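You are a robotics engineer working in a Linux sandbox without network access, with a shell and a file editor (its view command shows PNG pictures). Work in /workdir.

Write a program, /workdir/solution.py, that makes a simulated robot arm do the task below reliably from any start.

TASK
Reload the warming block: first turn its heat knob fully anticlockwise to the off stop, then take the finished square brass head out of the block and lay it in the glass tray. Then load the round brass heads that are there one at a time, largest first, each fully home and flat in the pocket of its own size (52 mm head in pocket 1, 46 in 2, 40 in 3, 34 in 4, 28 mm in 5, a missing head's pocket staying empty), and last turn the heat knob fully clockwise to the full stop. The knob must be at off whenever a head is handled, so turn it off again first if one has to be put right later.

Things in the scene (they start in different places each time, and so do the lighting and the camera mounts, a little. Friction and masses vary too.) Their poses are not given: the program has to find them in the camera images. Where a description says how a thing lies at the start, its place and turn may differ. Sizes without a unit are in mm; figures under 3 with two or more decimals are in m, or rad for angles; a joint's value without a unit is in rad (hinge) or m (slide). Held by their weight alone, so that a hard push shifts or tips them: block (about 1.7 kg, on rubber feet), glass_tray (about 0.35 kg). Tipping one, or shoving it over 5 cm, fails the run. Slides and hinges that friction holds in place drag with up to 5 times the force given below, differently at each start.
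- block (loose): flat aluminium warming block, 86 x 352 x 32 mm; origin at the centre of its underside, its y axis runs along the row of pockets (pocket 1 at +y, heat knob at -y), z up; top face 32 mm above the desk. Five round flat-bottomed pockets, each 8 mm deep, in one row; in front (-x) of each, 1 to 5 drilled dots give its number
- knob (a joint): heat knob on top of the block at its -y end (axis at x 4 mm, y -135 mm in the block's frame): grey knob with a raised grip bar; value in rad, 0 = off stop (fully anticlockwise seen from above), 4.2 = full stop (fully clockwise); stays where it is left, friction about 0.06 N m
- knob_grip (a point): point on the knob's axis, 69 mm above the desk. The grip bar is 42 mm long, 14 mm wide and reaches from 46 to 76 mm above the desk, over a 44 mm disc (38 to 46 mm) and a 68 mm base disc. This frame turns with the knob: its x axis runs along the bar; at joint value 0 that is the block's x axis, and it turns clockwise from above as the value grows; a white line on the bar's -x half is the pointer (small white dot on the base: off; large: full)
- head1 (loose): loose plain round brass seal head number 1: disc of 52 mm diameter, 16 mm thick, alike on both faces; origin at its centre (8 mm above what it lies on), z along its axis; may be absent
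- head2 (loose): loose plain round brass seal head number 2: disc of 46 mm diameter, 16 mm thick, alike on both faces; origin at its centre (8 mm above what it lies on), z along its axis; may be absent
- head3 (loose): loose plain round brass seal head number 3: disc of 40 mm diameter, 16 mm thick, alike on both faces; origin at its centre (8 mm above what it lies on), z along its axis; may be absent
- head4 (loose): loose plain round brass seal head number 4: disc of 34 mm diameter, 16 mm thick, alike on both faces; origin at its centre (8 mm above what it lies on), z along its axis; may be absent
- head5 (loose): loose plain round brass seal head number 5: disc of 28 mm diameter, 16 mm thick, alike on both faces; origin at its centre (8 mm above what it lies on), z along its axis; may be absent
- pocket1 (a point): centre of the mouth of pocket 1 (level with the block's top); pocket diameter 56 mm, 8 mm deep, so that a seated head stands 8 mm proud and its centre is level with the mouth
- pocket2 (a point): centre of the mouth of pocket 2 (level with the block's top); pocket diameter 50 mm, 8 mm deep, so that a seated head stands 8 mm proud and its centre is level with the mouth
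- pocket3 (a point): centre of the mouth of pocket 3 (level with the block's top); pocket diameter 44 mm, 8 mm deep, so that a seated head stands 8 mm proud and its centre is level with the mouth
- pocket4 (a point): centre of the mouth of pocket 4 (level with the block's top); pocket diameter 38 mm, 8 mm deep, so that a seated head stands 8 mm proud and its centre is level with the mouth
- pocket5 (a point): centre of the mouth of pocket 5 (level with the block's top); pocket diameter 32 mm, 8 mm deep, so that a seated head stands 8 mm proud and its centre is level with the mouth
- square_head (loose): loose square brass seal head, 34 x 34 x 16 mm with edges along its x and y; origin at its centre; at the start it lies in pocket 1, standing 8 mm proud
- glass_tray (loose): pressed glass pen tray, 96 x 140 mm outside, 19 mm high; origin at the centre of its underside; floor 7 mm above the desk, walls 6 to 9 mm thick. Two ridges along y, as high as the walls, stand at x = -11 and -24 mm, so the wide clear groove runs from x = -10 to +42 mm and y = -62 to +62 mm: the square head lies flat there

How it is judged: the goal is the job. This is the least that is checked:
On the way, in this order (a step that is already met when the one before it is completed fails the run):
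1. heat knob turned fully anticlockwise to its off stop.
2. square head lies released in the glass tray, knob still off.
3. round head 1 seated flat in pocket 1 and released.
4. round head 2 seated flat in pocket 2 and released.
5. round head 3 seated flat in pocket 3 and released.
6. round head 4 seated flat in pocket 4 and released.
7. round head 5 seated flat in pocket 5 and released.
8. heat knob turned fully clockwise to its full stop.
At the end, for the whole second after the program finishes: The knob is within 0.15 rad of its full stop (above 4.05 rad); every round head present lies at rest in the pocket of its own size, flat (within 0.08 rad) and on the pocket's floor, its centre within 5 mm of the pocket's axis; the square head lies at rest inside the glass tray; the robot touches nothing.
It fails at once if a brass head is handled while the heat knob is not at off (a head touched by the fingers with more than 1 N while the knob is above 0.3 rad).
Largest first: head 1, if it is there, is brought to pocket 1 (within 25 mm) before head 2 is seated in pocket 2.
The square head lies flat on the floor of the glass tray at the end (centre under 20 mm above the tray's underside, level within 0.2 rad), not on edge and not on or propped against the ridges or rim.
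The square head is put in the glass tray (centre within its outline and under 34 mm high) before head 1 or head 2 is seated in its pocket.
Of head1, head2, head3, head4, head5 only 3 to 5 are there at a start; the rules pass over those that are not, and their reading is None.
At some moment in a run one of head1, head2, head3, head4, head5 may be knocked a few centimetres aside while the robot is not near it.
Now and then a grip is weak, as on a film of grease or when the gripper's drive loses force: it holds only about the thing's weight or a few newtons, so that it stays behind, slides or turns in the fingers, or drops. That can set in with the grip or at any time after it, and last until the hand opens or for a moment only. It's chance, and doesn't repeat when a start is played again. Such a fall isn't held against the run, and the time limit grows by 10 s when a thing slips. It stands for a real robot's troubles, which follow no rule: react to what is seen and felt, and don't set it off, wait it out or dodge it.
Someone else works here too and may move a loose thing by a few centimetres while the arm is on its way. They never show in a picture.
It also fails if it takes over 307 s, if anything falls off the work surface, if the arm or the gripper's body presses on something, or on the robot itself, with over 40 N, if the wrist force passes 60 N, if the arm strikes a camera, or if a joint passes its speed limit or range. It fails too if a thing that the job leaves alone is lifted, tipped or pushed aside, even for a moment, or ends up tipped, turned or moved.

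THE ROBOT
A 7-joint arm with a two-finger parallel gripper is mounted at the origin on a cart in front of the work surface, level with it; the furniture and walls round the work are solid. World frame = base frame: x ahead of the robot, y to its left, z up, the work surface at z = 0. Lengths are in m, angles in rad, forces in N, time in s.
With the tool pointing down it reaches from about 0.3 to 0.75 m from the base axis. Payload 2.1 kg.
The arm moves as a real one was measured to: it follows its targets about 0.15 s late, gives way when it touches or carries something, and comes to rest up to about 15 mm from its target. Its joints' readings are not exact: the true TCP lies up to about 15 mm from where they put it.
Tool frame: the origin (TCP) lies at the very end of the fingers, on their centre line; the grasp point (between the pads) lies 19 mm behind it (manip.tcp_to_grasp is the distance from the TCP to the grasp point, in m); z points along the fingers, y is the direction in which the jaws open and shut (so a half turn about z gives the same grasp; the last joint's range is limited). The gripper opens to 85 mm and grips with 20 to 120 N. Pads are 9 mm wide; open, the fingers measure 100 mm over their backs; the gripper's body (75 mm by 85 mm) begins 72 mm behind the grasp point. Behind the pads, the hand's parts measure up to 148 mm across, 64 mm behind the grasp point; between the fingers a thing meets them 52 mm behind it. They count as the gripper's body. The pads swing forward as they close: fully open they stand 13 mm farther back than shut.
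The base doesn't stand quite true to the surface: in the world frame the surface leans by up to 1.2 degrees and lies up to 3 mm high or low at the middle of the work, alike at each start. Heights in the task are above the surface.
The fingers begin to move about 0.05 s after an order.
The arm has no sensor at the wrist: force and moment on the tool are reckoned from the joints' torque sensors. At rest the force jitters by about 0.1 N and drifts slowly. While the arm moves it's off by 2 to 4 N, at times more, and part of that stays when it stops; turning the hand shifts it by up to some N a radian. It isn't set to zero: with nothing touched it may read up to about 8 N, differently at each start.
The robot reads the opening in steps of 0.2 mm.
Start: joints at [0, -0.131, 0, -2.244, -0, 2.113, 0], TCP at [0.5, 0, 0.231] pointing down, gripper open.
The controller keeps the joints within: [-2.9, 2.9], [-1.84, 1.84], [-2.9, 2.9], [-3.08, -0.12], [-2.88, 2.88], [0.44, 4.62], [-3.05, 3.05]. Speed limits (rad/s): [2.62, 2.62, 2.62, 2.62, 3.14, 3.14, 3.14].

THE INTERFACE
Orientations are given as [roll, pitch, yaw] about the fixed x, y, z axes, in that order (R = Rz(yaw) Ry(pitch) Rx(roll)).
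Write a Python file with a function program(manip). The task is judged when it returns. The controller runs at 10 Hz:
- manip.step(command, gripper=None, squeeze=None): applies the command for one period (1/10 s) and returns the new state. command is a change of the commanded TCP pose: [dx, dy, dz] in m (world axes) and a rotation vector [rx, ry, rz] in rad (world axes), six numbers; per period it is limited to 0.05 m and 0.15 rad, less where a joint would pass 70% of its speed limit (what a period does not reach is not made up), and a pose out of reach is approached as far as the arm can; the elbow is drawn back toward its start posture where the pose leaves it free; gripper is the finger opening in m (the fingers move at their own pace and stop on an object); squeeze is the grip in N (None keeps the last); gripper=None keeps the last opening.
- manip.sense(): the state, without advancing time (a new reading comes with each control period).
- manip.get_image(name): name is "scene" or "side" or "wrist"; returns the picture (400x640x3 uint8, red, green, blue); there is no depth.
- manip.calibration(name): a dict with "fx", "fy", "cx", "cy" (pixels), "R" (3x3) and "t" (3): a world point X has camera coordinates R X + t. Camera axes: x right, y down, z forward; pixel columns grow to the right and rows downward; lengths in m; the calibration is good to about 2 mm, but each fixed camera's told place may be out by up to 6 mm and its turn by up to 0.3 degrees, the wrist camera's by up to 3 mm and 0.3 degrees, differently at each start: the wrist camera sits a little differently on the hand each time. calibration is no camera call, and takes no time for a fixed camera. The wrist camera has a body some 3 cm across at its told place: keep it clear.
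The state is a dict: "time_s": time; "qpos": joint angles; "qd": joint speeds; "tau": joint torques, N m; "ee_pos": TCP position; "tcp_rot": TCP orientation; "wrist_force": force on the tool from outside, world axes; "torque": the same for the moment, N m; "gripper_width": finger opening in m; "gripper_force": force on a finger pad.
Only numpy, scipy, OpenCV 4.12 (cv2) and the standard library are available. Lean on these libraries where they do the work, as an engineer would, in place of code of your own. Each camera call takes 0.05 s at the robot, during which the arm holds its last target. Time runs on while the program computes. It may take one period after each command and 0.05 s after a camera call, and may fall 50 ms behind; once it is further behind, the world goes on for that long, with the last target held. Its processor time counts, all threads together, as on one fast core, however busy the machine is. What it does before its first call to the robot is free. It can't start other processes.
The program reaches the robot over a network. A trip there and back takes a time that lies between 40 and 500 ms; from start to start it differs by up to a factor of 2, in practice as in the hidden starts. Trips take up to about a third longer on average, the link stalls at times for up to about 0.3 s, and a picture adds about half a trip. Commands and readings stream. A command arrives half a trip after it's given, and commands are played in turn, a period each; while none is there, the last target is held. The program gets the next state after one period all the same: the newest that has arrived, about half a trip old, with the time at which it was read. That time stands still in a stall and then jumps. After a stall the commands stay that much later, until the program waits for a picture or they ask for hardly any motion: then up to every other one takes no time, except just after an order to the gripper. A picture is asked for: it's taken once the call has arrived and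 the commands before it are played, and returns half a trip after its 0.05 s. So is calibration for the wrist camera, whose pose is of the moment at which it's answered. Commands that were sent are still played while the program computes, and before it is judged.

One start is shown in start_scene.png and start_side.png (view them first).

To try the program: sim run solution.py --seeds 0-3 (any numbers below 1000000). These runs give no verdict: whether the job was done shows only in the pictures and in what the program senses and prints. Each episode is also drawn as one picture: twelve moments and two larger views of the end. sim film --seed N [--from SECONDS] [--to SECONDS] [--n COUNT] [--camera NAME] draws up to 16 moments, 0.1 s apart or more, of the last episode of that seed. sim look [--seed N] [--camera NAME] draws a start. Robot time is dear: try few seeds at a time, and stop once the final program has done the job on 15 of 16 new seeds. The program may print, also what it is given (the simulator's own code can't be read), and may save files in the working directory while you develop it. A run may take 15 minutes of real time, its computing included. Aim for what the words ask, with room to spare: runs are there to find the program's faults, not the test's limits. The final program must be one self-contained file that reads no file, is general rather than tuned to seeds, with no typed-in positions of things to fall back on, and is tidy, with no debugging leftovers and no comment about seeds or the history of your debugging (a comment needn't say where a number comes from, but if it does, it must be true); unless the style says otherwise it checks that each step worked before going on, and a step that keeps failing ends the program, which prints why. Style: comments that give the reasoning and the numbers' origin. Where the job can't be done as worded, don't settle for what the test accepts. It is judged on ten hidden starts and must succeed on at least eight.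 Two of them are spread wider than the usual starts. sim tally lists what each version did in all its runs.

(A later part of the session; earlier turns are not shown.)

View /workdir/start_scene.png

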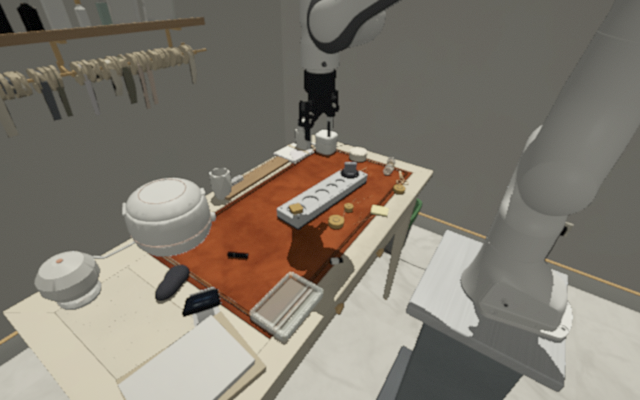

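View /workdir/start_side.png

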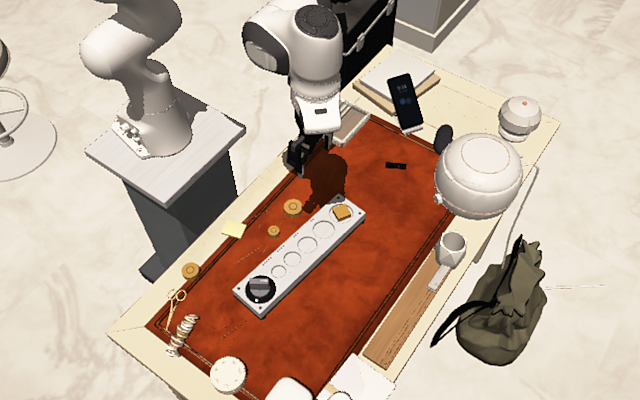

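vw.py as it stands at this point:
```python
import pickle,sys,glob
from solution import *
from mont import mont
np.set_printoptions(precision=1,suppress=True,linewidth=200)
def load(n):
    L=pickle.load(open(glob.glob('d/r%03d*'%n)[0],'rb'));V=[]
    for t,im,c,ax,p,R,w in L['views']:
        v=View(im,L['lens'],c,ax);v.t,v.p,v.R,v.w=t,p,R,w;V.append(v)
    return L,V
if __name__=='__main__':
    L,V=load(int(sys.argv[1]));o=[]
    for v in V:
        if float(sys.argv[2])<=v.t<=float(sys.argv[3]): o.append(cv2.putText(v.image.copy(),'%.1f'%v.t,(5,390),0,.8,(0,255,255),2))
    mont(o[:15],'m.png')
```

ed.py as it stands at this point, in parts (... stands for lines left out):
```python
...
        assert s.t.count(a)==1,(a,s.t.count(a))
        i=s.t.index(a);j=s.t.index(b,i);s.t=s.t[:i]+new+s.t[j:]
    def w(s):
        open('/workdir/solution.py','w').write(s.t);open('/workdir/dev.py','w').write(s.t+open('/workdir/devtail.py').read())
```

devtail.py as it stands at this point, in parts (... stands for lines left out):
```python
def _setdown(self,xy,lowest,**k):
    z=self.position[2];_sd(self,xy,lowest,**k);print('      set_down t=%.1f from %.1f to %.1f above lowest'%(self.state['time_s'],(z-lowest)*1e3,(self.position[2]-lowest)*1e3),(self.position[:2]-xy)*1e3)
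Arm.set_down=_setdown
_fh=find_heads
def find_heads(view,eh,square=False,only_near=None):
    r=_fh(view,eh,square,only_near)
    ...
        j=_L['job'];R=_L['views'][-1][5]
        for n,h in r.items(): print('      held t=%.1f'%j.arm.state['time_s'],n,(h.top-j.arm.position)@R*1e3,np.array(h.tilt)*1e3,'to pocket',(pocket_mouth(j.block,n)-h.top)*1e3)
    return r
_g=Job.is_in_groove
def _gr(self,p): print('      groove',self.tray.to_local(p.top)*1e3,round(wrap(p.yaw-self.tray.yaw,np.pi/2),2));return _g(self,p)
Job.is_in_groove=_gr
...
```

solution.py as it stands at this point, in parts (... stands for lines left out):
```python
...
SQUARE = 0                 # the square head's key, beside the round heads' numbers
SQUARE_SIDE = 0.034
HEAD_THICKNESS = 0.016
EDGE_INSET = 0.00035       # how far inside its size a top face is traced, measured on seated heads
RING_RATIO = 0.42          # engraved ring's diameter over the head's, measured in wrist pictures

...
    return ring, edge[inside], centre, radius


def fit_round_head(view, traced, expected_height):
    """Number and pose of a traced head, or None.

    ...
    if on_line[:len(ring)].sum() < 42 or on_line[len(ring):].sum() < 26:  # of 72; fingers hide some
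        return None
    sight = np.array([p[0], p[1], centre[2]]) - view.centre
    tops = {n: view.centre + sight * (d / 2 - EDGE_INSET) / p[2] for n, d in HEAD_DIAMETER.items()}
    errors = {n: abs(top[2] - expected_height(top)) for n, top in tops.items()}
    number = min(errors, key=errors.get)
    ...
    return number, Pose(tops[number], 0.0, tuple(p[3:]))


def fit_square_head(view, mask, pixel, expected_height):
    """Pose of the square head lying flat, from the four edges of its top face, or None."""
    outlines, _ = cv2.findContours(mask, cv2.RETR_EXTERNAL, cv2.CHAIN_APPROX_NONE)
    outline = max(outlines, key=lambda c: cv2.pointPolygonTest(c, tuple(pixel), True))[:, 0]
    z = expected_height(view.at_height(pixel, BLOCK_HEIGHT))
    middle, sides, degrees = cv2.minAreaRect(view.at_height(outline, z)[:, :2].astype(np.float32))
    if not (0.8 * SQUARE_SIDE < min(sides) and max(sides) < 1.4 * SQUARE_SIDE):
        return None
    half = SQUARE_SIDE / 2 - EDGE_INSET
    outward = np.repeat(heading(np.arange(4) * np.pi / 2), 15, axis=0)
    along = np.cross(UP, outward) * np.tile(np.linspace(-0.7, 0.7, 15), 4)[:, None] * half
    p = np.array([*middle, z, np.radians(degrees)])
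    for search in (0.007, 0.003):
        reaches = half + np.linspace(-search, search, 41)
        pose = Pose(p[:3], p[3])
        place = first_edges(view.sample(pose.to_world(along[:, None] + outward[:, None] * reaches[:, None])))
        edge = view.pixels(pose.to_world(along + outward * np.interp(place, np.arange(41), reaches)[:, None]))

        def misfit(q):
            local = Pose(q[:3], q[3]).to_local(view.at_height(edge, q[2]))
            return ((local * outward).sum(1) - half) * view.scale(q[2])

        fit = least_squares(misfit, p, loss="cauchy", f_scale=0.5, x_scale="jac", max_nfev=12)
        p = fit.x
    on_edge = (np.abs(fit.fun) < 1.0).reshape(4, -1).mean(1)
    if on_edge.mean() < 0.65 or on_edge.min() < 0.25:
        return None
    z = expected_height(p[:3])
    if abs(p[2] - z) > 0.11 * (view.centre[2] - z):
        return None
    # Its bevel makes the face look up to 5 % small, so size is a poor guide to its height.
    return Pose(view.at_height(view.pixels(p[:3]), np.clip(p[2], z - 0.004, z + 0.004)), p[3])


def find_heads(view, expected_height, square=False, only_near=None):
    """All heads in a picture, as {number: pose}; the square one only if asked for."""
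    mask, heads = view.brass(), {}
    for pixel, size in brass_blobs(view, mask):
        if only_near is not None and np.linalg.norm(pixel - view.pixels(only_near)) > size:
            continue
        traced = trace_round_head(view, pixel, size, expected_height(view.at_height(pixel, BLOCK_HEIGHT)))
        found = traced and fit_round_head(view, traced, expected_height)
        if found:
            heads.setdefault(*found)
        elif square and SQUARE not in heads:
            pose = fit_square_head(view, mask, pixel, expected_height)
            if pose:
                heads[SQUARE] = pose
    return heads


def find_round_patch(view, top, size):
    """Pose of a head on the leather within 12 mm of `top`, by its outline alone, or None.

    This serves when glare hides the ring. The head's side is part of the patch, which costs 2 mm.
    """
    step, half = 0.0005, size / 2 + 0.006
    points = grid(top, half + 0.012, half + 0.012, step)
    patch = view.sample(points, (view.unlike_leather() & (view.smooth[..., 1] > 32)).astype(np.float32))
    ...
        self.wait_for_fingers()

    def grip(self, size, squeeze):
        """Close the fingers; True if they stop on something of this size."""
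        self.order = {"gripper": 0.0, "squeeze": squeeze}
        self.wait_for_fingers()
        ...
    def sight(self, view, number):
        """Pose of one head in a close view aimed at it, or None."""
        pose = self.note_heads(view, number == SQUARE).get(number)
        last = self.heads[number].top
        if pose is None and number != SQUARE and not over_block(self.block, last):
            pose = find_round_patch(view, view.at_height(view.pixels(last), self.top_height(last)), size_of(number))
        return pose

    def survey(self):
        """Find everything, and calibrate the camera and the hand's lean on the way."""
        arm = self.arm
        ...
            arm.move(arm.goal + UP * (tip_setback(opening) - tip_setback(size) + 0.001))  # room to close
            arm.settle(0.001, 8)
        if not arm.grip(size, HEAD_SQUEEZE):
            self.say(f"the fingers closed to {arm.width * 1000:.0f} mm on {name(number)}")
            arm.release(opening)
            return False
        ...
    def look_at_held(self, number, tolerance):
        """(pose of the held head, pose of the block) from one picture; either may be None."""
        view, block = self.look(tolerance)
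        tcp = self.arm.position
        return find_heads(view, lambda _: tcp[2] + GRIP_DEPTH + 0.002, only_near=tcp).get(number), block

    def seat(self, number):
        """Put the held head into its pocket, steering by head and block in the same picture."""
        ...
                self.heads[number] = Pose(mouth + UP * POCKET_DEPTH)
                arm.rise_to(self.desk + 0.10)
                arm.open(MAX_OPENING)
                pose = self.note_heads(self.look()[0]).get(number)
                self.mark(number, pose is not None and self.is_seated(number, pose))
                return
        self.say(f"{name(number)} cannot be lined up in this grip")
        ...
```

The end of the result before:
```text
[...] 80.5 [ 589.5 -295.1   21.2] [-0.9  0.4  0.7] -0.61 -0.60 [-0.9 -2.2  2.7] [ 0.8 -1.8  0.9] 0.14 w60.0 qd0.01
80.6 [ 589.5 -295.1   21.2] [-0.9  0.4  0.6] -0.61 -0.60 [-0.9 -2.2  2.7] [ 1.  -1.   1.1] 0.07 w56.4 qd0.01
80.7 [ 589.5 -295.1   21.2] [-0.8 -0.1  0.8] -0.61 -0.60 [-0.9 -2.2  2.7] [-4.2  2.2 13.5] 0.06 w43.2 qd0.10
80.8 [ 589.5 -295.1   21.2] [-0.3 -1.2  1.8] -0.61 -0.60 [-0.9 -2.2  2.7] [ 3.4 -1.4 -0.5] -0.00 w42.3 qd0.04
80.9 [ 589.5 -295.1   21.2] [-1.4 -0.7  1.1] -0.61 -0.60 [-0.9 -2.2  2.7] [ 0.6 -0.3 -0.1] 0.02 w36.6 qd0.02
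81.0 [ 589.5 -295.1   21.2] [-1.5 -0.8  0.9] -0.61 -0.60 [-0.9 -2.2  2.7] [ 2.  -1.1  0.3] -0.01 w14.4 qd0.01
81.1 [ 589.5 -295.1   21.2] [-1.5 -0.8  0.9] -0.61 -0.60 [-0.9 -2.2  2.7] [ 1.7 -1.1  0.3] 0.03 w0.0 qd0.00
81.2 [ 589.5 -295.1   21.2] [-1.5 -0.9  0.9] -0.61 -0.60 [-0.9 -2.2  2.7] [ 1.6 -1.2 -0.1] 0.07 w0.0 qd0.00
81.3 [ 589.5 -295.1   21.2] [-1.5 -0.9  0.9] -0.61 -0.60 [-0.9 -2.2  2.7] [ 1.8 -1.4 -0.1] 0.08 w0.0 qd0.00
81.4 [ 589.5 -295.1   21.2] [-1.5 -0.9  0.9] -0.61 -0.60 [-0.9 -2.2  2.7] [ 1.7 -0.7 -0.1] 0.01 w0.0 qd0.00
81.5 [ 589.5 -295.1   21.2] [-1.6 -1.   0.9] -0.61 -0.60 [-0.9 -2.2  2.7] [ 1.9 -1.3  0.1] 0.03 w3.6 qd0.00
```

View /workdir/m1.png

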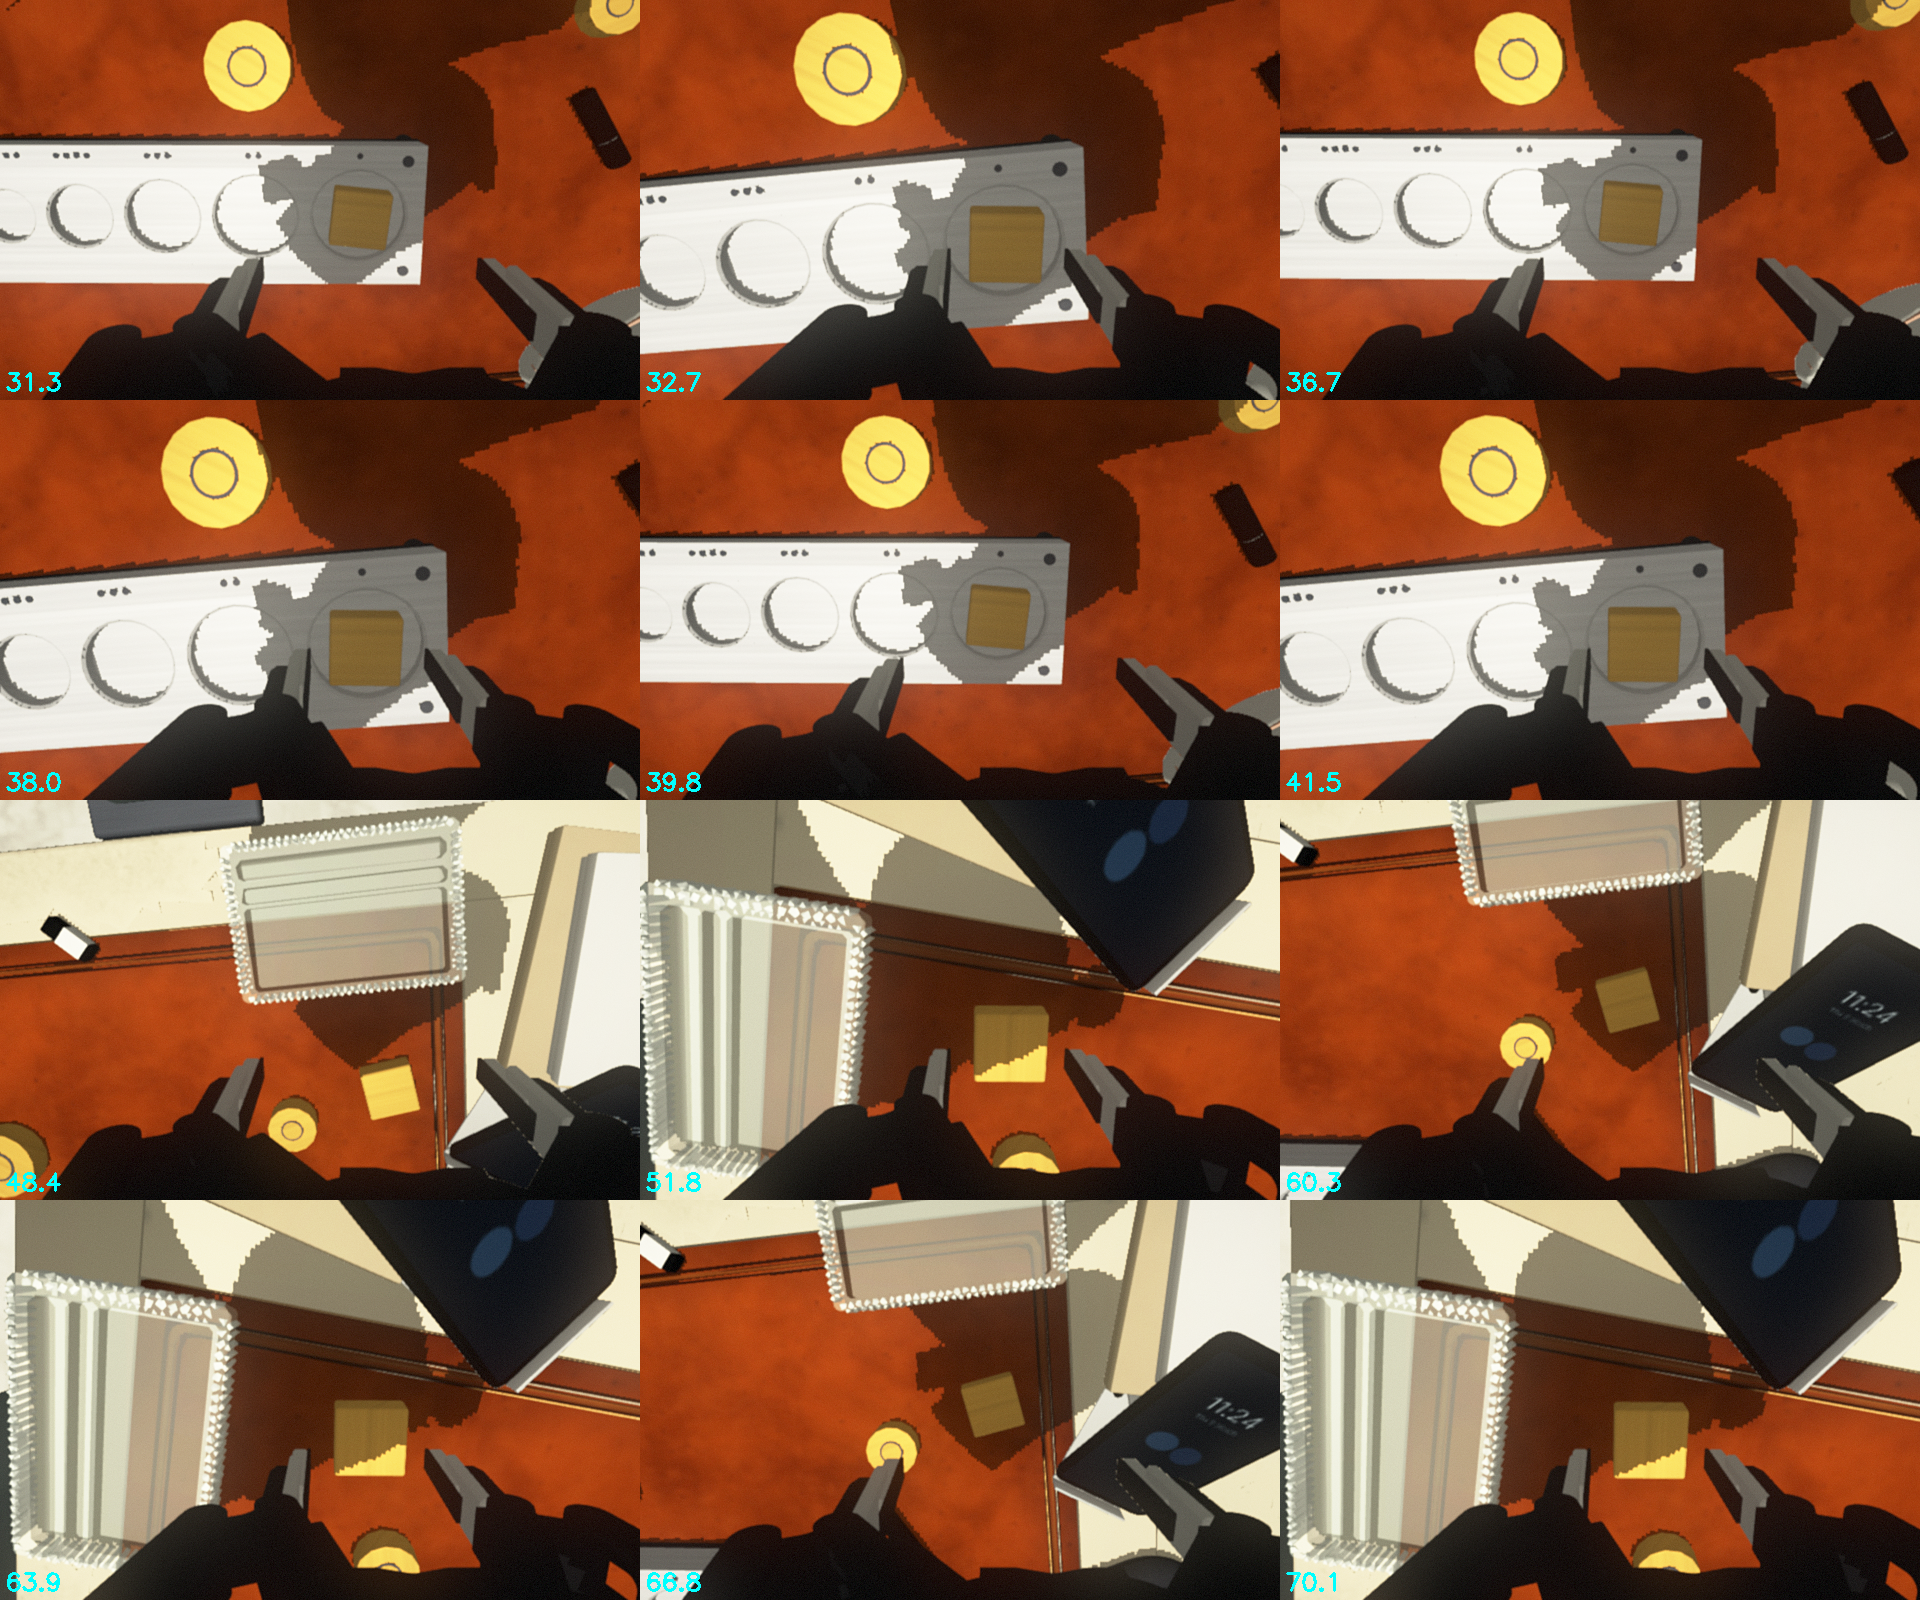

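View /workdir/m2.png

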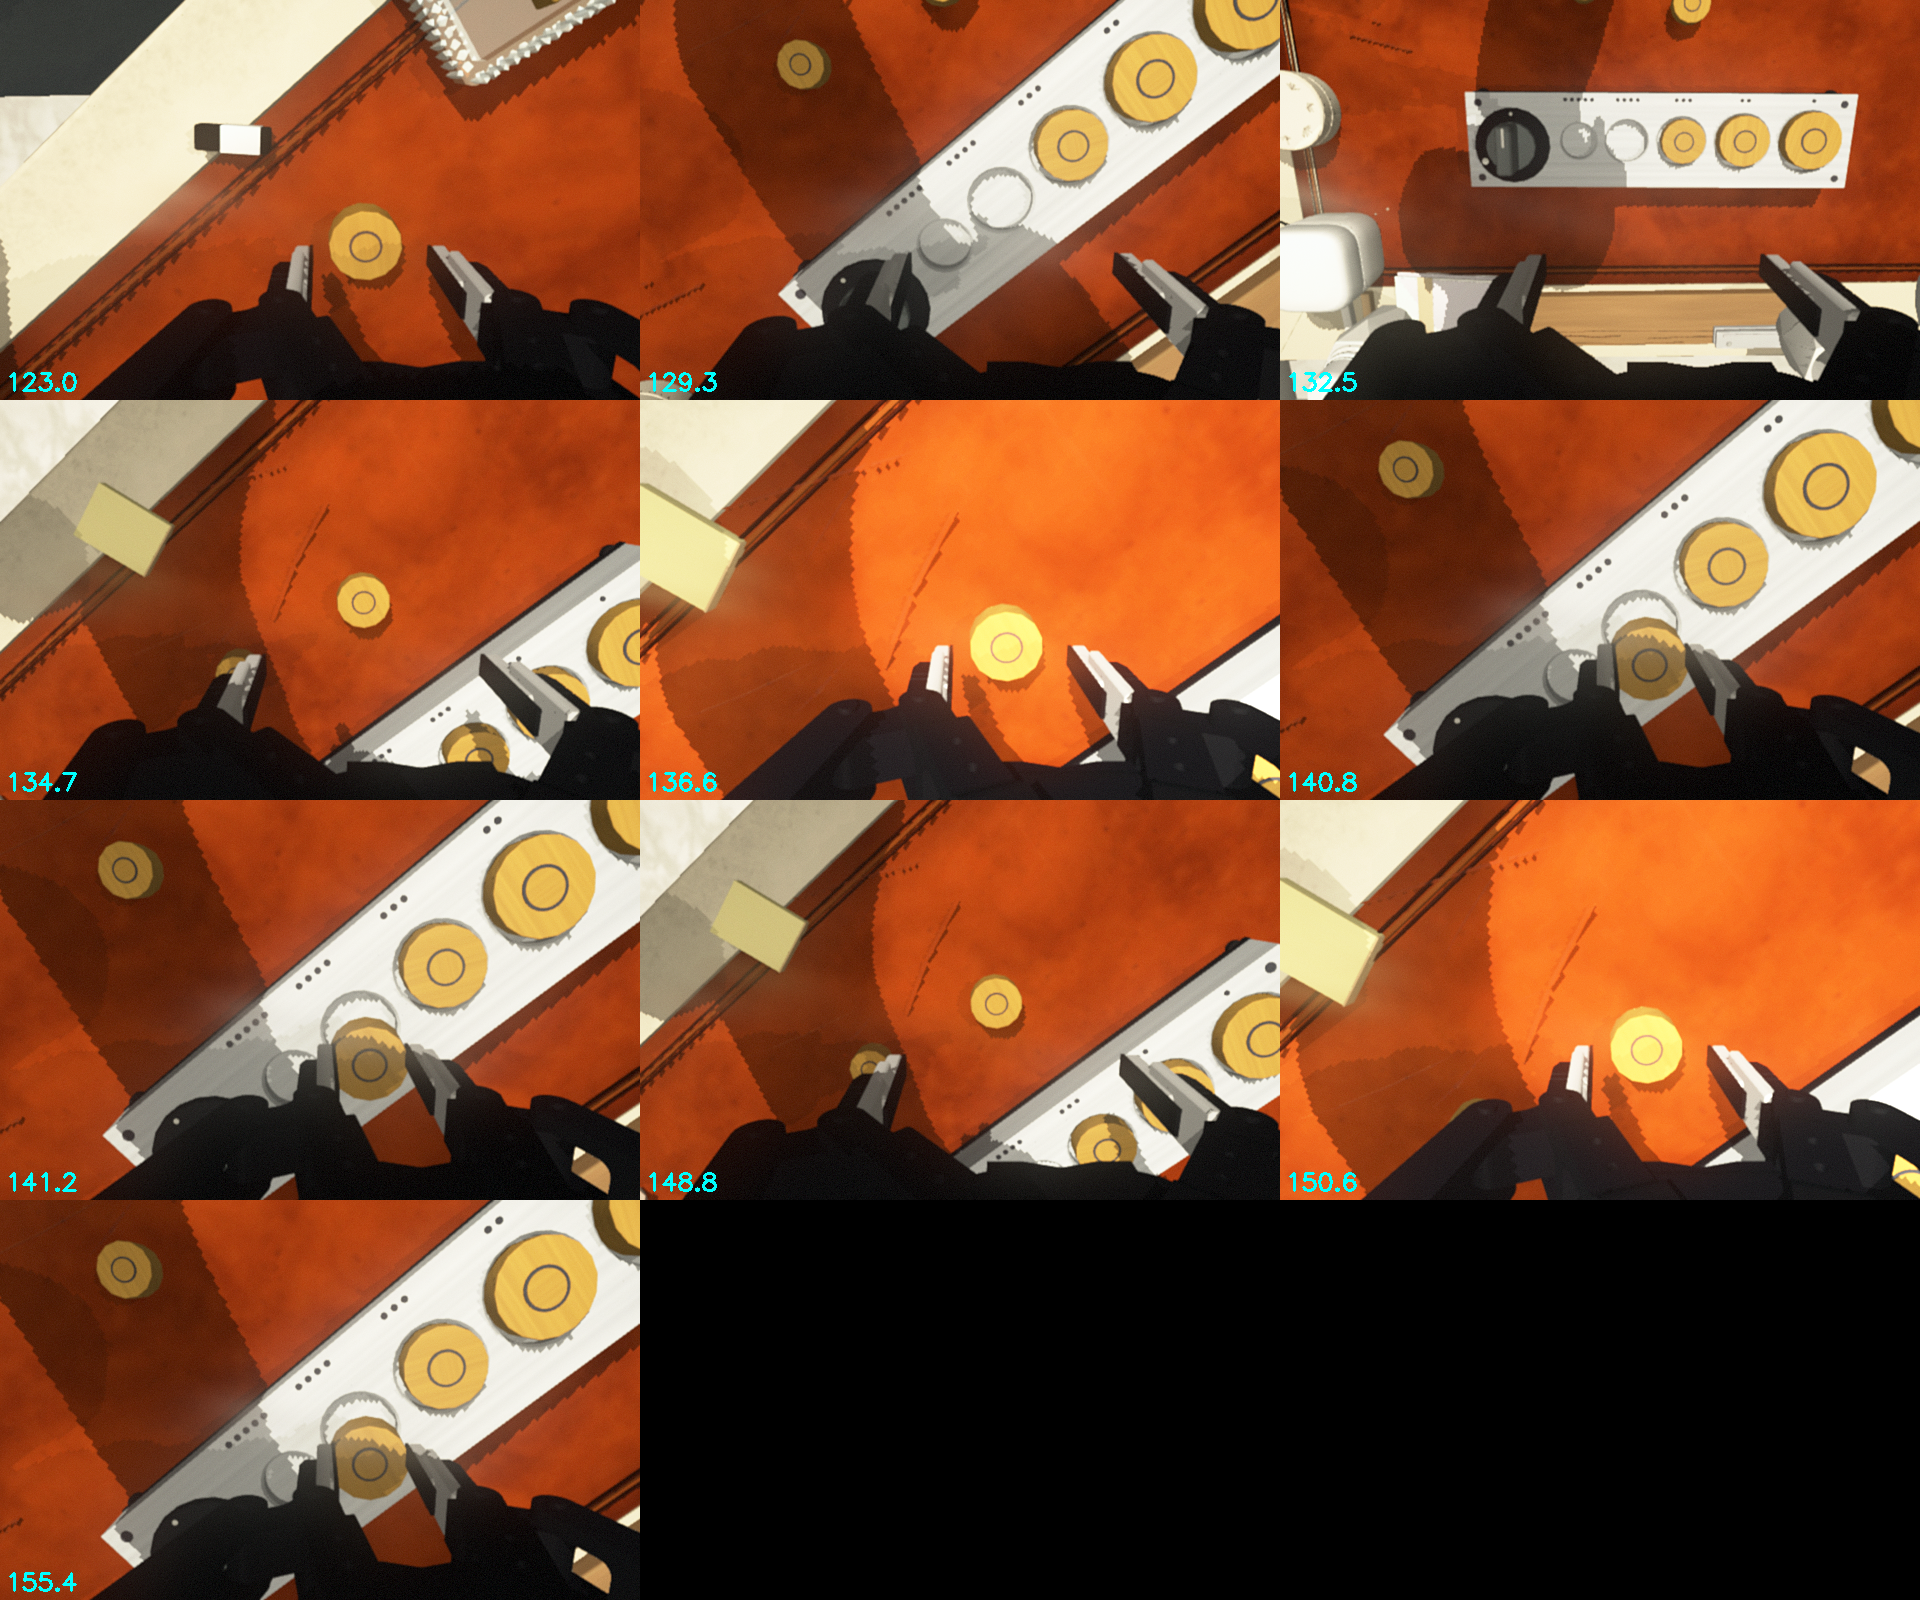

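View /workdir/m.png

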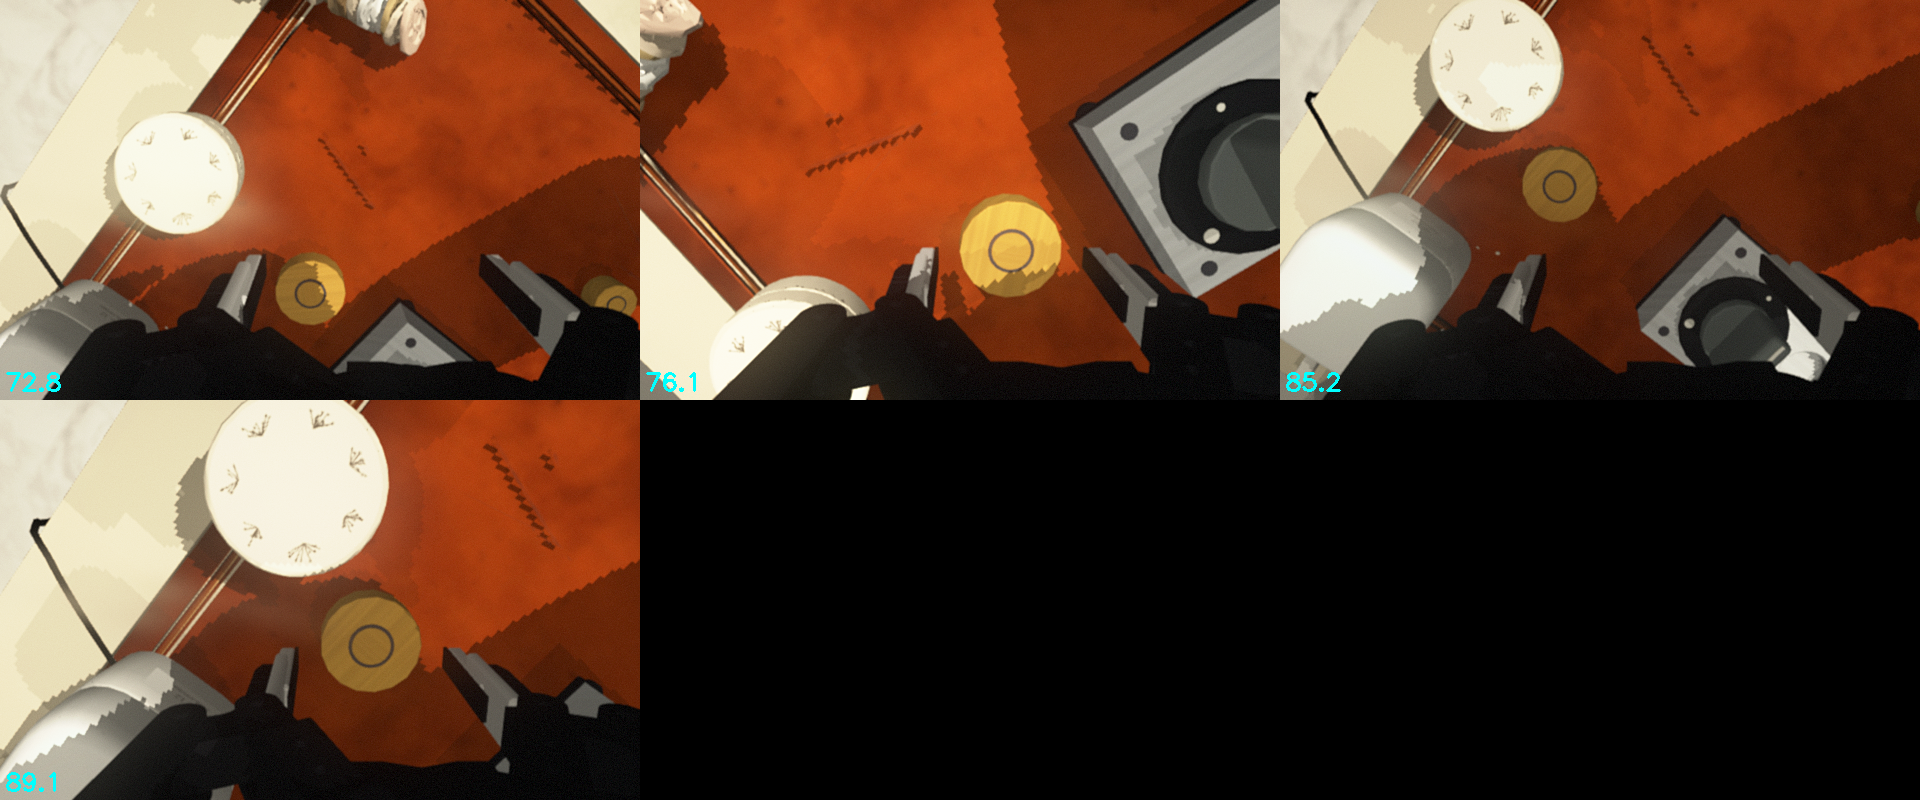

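```bash
cd /workdir && cp solution.py old.py && cat > e33.py <<'E'
from ed import Ed
e=Ed()
e.r("EDGE_INSET = 0.00035 ","EDGE_INSET = 0.0004  ")
e.span('def fit_square_head(','def find_round_patch','''def fit_square_head(view, mask, pixel, expected_height):
    """Pose of the square head lying flat, from its outline in the brass mask, or None."""
    outlines, _ = cv2.findContours(mask, cv2.RETR_EXTERNAL, cv2.CHAIN_APPROX_NONE)
    outline = max(outlines, key=lambda c: cv2.pointPolygonTest(c, tuple(pixel), True))[:, 0]
    start = view.at_height(pixel, expected_height(view.at_height(pixel, BLOCK_HEIGHT)))
    z = start[2]
    # Brass that touches it shares the outline, so keep to the part within its own reach.
    outline = outline[np.linalg.norm(view.at_height(outline, z) - start, axis=1) < SQUARE_SIDE]
    if len(outline) < 3 * SQUARE_SIDE * view.scale(z):
        return None
    outward = heading(np.arange(4) * np.pi / 2)
    half = SQUARE_SIDE / 2 - 0.5 / view.scale(z)  # the outline runs through its outermost pixels

    def misfit(p):  # in pixels
        pose = Pose(p[:3], p[3])
        beyond = pose.to_local(view.at_height(outline, p[2])) @ outward.T - half
        # A side that faces the camera may add to the outline, up to its own apparent height.
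        eye = pose.to_local(view.centre)
        spill = np.maximum(outward @ eye - half, 0) * HEAD_THICKNESS / (eye[2] + HEAD_THICKNESS)
        error = (beyond - np.clip(beyond, 0, spill)).max(1)
        return np.r_[error * view.scale(z), (p[2] - z) / 0.002]

    yaw = min(np.arange(0, np.pi / 2, 0.1), key=lambda yaw: np.abs(misfit(np.r_[start, yaw])).sum())
    p = np.r_[start, yaw]
    for scale in (3.0, 0.7):
        fit = least_squares(misfit, p, loss="soft_l1", f_scale=scale, x_scale=[1, 1, 3, 50], max_nfev=12)
        p = fit.x
    if np.mean(np.abs(fit.fun) < 1.3) < 0.75 or abs(p[2] - z) > 0.11 * (view.centre[2] - z):
        return None
    # Size is only a rough guide to its height.
    return Pose(view.at_height(view.pixels(p[:3]), np.clip(p[2], z - 0.004, z + 0.004)), p[3])


def find_heads(view, expected_height, square=False):
    """All heads in a picture, as {number: pose}; the square one only if asked for."""
    mask, heads = view.brass(), {}
    for pixel, size in brass_blobs(view, mask):
        traced = trace_round_head(view, pixel, size, expected_height(view.at_height(pixel, BLOCK_HEIGHT)))
        found = traced and fit_round_head(view, traced, expected_height)
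        if found:
            heads.setdefault(*found)
        elif square and SQUARE not in heads:
            pose = fit_square_head(view, mask, pixel, expected_height)
            if pose:
                heads[SQUARE] = pose
    return heads


def find_head_at(view, top, number):
    """Pose of a round head known to be within some 6 mm of `top`, or None. It needs no colour."""
    size = HEAD_DIAMETER[number] / 2 * view.focal[0] / ((top - view.centre) @ view.axes[:, 2])
    traced = trace_round_head(view, view.pixels(top), size, top[2])
    found = traced and fit_round_head(view, traced, lambda _: top[2], [number])
    return found and found[1]


''')
e.r("def fit_round_head(view, traced, expected_height):","def fit_round_head(view, traced, expected_height, numbers=HEAD_DIAMETER):")
e.r("view.centre + sight * (d / 2 - EDGE_INSET) / p[2] for n, d in HEAD_DIAMETER.items()}","view.centre + sight * (HEAD_DIAMETER[n] / 2 - EDGE_INSET) / p[2] for n in numbers}")
e.r('''        tcp = self.arm.position
        return find_heads(view, lambda _: tcp[2] + GRIP_DEPTH + 0.002, only_near=tcp).get(number), block
''','''        return find_head_at(view, self.arm.position + UP * GRIP_DEPTH, number), block
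''')
e.span('''        last = self.heads[number].top
''','    def survey','''        if pose is None and number != SQUARE:  # glare can take its colour, or its ring
            last = self.heads[number].top
            top = view.at_height(view.pixels(last), self.top_height(last))
            pose = find_head_at(view, top, number)
            if pose is None and not over_block(self.block, top):
                pose = find_round_patch(view, top, size_of(number))
        return pose

''')
e.r('''                pose = self.note_heads(self.look()[0]).get(number)
''','''                pose = self.sight(self.look()[0], number)
''')
e.span('''        """Close the fingers; True if''','    def snap','''        """Close the fingers; True if they hold something of this size firmly."""
        self.order = {"gripper": 0.0, "squeeze": squeeze}
        self.wait_for_fingers()
        force = self.state["gripper_force"]
        # 3 mm is half the step between the heads' sizes.
        return force > squeeze / 2 and abs(self.width + FLEX * force - size) < 0.003

''')
e.r('''            self.say(f"the fingers closed to {arm.width * 1000:.0f} mm on {name(number)}")''','''            self.say(f"bad grip on {name(number)}: {arm.width * 1000:.0f} mm, {arm.state['gripper_force']:.0f} N")''')
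e.r("TRIES = 6 ","TRIES = 8 ")
e.w()
s=open('devtail.py').read()
i=s.index('_fh=find_heads');j=s.index('_g=Job.is_in_groove')
s=s[:i]+'''_fh=Job.look_at_held
def _held(j,n,tol):
    h,b=_fh(j,n,tol);R=_L['views'][-1][5]
    if h: print('      held t=%.1f'%j.arm.state['time_s'],n,(h.top-j.arm.position)@R*1e3,np.array(h.tilt)*1e3,'to pocket',(pocket_mouth(j.block,n)-h.top)*1e3,'' if b else 'NOBLOCK')
    else: print('      held NONE')
    return h,b
Job.look_at_held=_held
'''+s[j:]
open('devtail.py','w').write(s);Ed().w()
E
python3 e33.py; cat > t25.py <<'E'
from vw import *
import old, solution as S,time
for n in range(3,12):
    L,V=load(n); blk=None
    for v in V:
        b=S.find_block(v,0.04 if blk is None else blk.top[2],blk)
        if b: blk=b
        if blk is None: continue
        eh=lambda p: blk.top[2]+.012 if over_block(blk,p) else blk.top[2]-.012
        vo=old.View(v.image,L['lens'],v.centre,v.axes)
        a=old.find_heads(vo,eh,True).get(0);t=time.process_time();c=S.find_heads(v,eh,True).get(0);t=time.process_time()-t
        if (a or c) and (v.p[2]<.15 or not(a and c)): print(n,'%.1f z%.0f w%.0f'%(v.t,v.p[2]*1e3,v.w*1e3),'old',a and (blk.to_local(a.top)*1e3,round(wrap(a.yaw,np.pi/2),2)),'new',c and (blk.to_local(c.top)*1e3,round(wrap(c.yaw,np.pi/2),2)),'%.2f'%t)
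        if 0.02<v.w<.052 and over_block(blk,v.p):
            k=min(HEAD_DIAMETER,key=lambda k:abs(HEAD_DIAMETER[k]-v.w-.0035))
            if abs(HEAD_DIAMETER[k]-v.w-.0035)<.0015 and v.t>50:
                h=S.find_head_at(v,v.p+UP*.007,k)
                if h is None or n==11: print('      held',n,v.t,k,h and (h.top-v.p)@v.R*1e3)
L,V=load(11);v=min(V,key=lambda v:abs(v.t-140.8));print(v.smooth[250:290:5,360],v.smooth[265,335:410:6])
E
python3 t25.py | sed 's/np.float64//g;s/array//g'
```

```text
3 11.5 z331 w85 old None new (([ -2.2, 138.1,   8.7]), (-0.22)) 0.09
3 27.7 z113 w85 old (([  0.9, 137.4,   7.2]), (-0.24)) new (([  0.5, 137.1,   7.1]), (-0.24)) 0.05
3 29.8 z58 w48 old (([ -0.1, 137.2,   9.5]), (-0.23)) new (([  0.8, 137.3,   6.9]), (-0.24)) 0.04
3 41.6 z108 w48 old (([-62.5, 410.8, -19. ]), (0.11)) new (([-62.2, 410.9, -19. ]), (0.11)) 0.03
3 43.4 z109 w85 old (([-62.8, 408.5, -11. ]), (0.12)) new (([-63. , 410.4, -14. ]), (0.12)) 0.03
3 171.6 z111 w85 old (([-57. , 415.7, -14.3]), (0.11)) new (([-56.5, 415.8, -14.3]), (0.11)) 0.02
4 29.6 z114 w85 old (([ -0.1, 137.6,   7.1]), (-0.01)) new (([ -0.6, 137.4,   7.1]), (-0.01)) 0.03
4 31.2 z61 w48 old None new (([ -0.3, 137.5,   6.7]), (-0.02)) 0.04
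4 32.9 z109 w85 old (([ -0.2, 137.6,   7. ]), (-0.01)) new (([ -0.5, 137.4,   6.7]), (-0.02)) 0.04
4 34.4 z59 w48 old (([  2.6, 137.2,   7.9]), (-0.02)) new (([ -0.2, 137.4,   6.6]), (-0.02)) 0.04
4 49.1 z109 w48 old (([-285.9,  330.4,  -14.9]), (-0.01)) new (([-285. ,  330.3,  -20.9]), (-0.02)) 0.03
5 34.4 z113 w85 old (([ -1.6, 137. ,  10.1]), (0.25)) new (([ -0.8, 137.2,   7.1]), (0.24)) 0.04
5 38.2 z64 w48 old (([ -0.5, 137.7,   7. ]), (0.24)) new (([ -0.5, 137.2,   7. ]), (0.23)) 0.03
5 52.2 z109 w48 old (([-156.3,  365.4,  -14.7]), (0.11)) new (([-156.1,  365.7,  -18.4]), (0.12)) 0.03
5 153.5 z112 w85 old (([-155.4,  367.5,  -13.2]), (0.11)) new (([-155.7,  367.7,  -14. ]), (0.11)) 0.02
6 32.4 z114 w85 old (([ -0.6, 137.2,   7.3]), (0.28)) new (([ -0.5, 137.1,   6.6]), (0.28)) 0.04
6 35.9 z61 w48 old (([ -0.6, 137.2,   7.5]), (0.28)) new (([ -0.5, 136.9,   7.1]), (0.28)) 0.04
6 51.7 z112 w48 old (([-167.7,  381.3,  -13.8]), (0.13)) new (([-166.6,  381.5,  -18.4]), (0.12)) 0.04
6 113.0 z111 w85 old (([-161.6,  381.1,  -15.5]), (0.12)) new None 0.05
7 32.5 z111 w85 old (([ -0. , 137.3,   6.8]), (-0.4)) new (([ -0.6, 137.2,   6.8]), (-0.4)) 0.05
7 36.7 z60 w48 old (([ -0.1, 136.1,  10.6]), (-0.39)) new (([  0.1, 136.7,   8.5]), (-0.39)) 0.03
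7 51.5 z108 w48 old (([-129.1,  372.9,  -14.7]), (0.11)) new (([-128.9,  372.5,  -15.4]), (0.13)) 0.04
7 90.4 z108 w85 old (([-125.7,  367. ,  -10.7]), (0.12)) new (([-126.5,  369.4,  -16.6]), (0.13)) 0.04
7 92.2 z32 w54 old None new (([-126.8,  370.6,  -17.4]), (0.13)) 0.04
7 186.7 z112 w85 old (([-125.4,  374.9,  -15. ]), (0.1)) new (([-125.3,  374.7,  -15. ]), (0.13)) 0.02
8 11.2 z330 w85 old (([ -1.3, 139.5,   7.4]), (-0.21)) new None 0.05
8 31.3 z112 w85 old (([ -0.6, 137.6,   8.5]), (-0.2)) new (([ -0.6, 137.5,   6.9]), (-0.2)) 0.03
8 32.7 z61 w48 old (([ -1.6, 137.3,  10.2]), (-0.2)) new (([ -0.1, 137.6,   6.4]), (-0.2)) 0.04
8 36.7 z110 w85 old (([ -1.4, 135.5,  11.4]), (-0.19)) new (([  0.1, 136. ,   6.3]), (-0.19)) 0.03
8 38.0 z63 w48 old None new (([  0.3, 136. ,   6.3]), (-0.18)) 0.04
8 39.8 z109 w85 old (([ -2. , 135.2,  13.3]), (-0.19)) new (([ -0.2, 135.9,   6.7]), (-0.19)) 0.03
8 41.5 z65 w48 old (([ -1.1, 135.7,  10. ]), (-0.19)) new (([  0.3, 136. ,   6.2]), (-0.19)) 0.03
8 48.4 z109 w85 old (([-154. ,  356.6,  -20.7]), (0.17)) new (([-155.2,  356.3,  -18.4]), (0.16)) 0.03
8 51.8 z34 w48 old None new (([-150.9,  357.8,  -20.7]), (0.17)) 0.02
8 60.3 z108 w85 old (([-153.6,  355.9,  -20.7]), (0.19)) new (([-154.4,  355.7,  -18.4]), (0.18)) 0.03
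8 63.9 z36 w48 old None new (([-152.6,  358. ,  -20.7]), (0.18)) 0.02
8 66.8 z109 w85 old (([-153.8,  355.9,  -20.7]), (0.19)) new (([-154.5,  355.8,  -18.7]), (0.18)) 0.03
8 70.1 z33 w48 old None new (([-152.5,  358.2,  -20.7]), (0.18)) 0.02
9 28.0 z115 w85 old (([ -1.1, 136.2,   9.2]), (0.06)) new (([ -0.4, 136.5,   6.5]), (0.06)) 0.04
9 29.6 z61 w48 old (([ -0. , 136.9,   6.4]), (0.06)) new (([  0.1, 136.8,   5.4]), (0.05)) 0.05
9 34.7 z105 w85 old (([ 19.3, 353.2, -22.5]), (0.62)) new (([ 17.8, 353.1, -19.7]), (0.62)) 0.03
9 37.7 z31 w48 old (([ 21.7, 352.2, -21.8]), (0.63)) new (([ 20.9, 352.7, -20.7]), (0.63)) 0.02
9 49.6 z106 w48 old (([-57.6, 379.9, -16.1]), (0.17)) new (([-56.5, 380.1, -23.4]), (0.16)) 0.03
9 51.3 z106 w85 old None new (([-59.2, 378.2, -16.1]), (0.18)) 0.03
9 152.0 z111 w85 old (([-55.9, 383.6,  -7.3]), (0.17)) new (([-55.1, 383.8, -14.6]), (0.16)) 0.02
10 9.3 z329 w85 old (([ -0.9, 135. ,  11.5]), (0.66)) new None 0.06
10 11.1 z230 w85 old (([ -3.3, 134.8,  13.4]), (0.66)) new None 0.05
10 11.1 z330 w85 old (([-257.1, -444.5,  -16.9]), (0.63)) new None 0.08
10 11.1 z329 w85 old (([ -0.4, 135.9,   7.7]), (0.66)) new None 0.06
10 25.6 z114 w85 old (([ -0.1, 136. ,   7.1]), (0.66)) new (([ -0.4, 136.2,   7.1]), (0.66)) 0.05
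10 28.0 z59 w48 old (([ -0.5, 135.5,   8.8]), (0.66)) new (([ -0.4, 135.6,   8.2]), (0.66)) 0.03
10 40.4 z110 w48 old (([-203.8,  397.9,  -13.7]), (-0.06)) new (([-203.9,  397.8,  -13.7]), (-0.06)) 0.03
10 175.2 z114 w85 old (([-199. ,  399.1,  -15.1]), (-0.06)) new (([-199.2,  399. ,  -15.1]), (-0.06)) 0.02
11 30.0 z115 w85 old (([  0.3, 136.3,   8.2]), (-0.37)) new (([  0.7, 136.8,   7.1]), (-0.39)) 0.03
11 33.0 z62 w48 old (([ -0.2, 136.4,   9.5]), (-0.38)) new (([  1.4, 136.5,   6.6]), (-0.38)) 0.03
11 47.2 z109 w48 old (([-228. ,  357.2,  -19.6]), (-0.14)) new (([-227.7,  357.3,  -19.6]), (-0.14)) 0.04
      held 11 63.7 1 [ 0.5  0.2 -9. ]
      held 11 65.2917 1 [ 0.5  0.2 -8.9]
      held 11 68.0917 1 [ 0.5  0.2 -8.9]
      held 11 95.525 2 [ 0.   0.2 -8.6]
      held 11 97.1667 2 [-0.   0.2 -8.9]
      held 11 99.7 2 [-0.   0.2 -8.9]
      held 11 111.5917 3 [-0.1  0.2 -6.9]
      held 11 112.7833 3 [-0.1  0.2 -6.9]
      held 11 113.5333 3 [-0.1  0.2 -6.9]
      held 11 116.275 3 [-0.1  0.2 -7. ]
      held 11 140.7583 4 [ 2.8  0.4 -5.8]
      held 11 141.1917 4 [ 2.8  0.4 -6. ]
      held 11 155.4083 4 [ 2.5  0.4 -5.7]
      held 11 156.075 4 [ 2.5  0.4 -5.7]
      held 11 170.1833 4 [ 2.5  0.3 -4.5]
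      held 11 170.625 4 [ 2.2  0.4 -5.2]
      held 11 184.4417 4 [ 3.3  0.2 -3.7]
      held 11 184.8833 4 [ 2.9  0.3 -4.7]
      held 11 198.6917 4 [ 1.8  0.2 -5.3]
      held 11 199.1417 4 [ 2.   0.2 -4.9]
[[135.7 113.6  80.4]
 [137.7 112.   71.7]
 [135.4 106.4  62.9]
 [134.3 104.7  58.3]
 [136.7 106.1  56.4]
 [128.1  99.3  54. ]
 [111.4  86.8  49.6]
 [131.9  98.9  49.1]] [[ 55.5  52.4  44.8]
 [134.1 105.3  58. ]
 [137.2 106.5  59.7]
 [ 81.   71.8  60.7]
 [137.3 107.1  60.3]
 [133.6 104.3  57.8]
 [135.3 105.2  58.2]
 [135.6 105.4  58.2]
 [131.1 101.8  59.4]
 [134.  104.9  59.8]
 [139.1 109.   62.4]
 [138.3 108.6  62.9]
 [ 66.4  60.3  50.2]]
```

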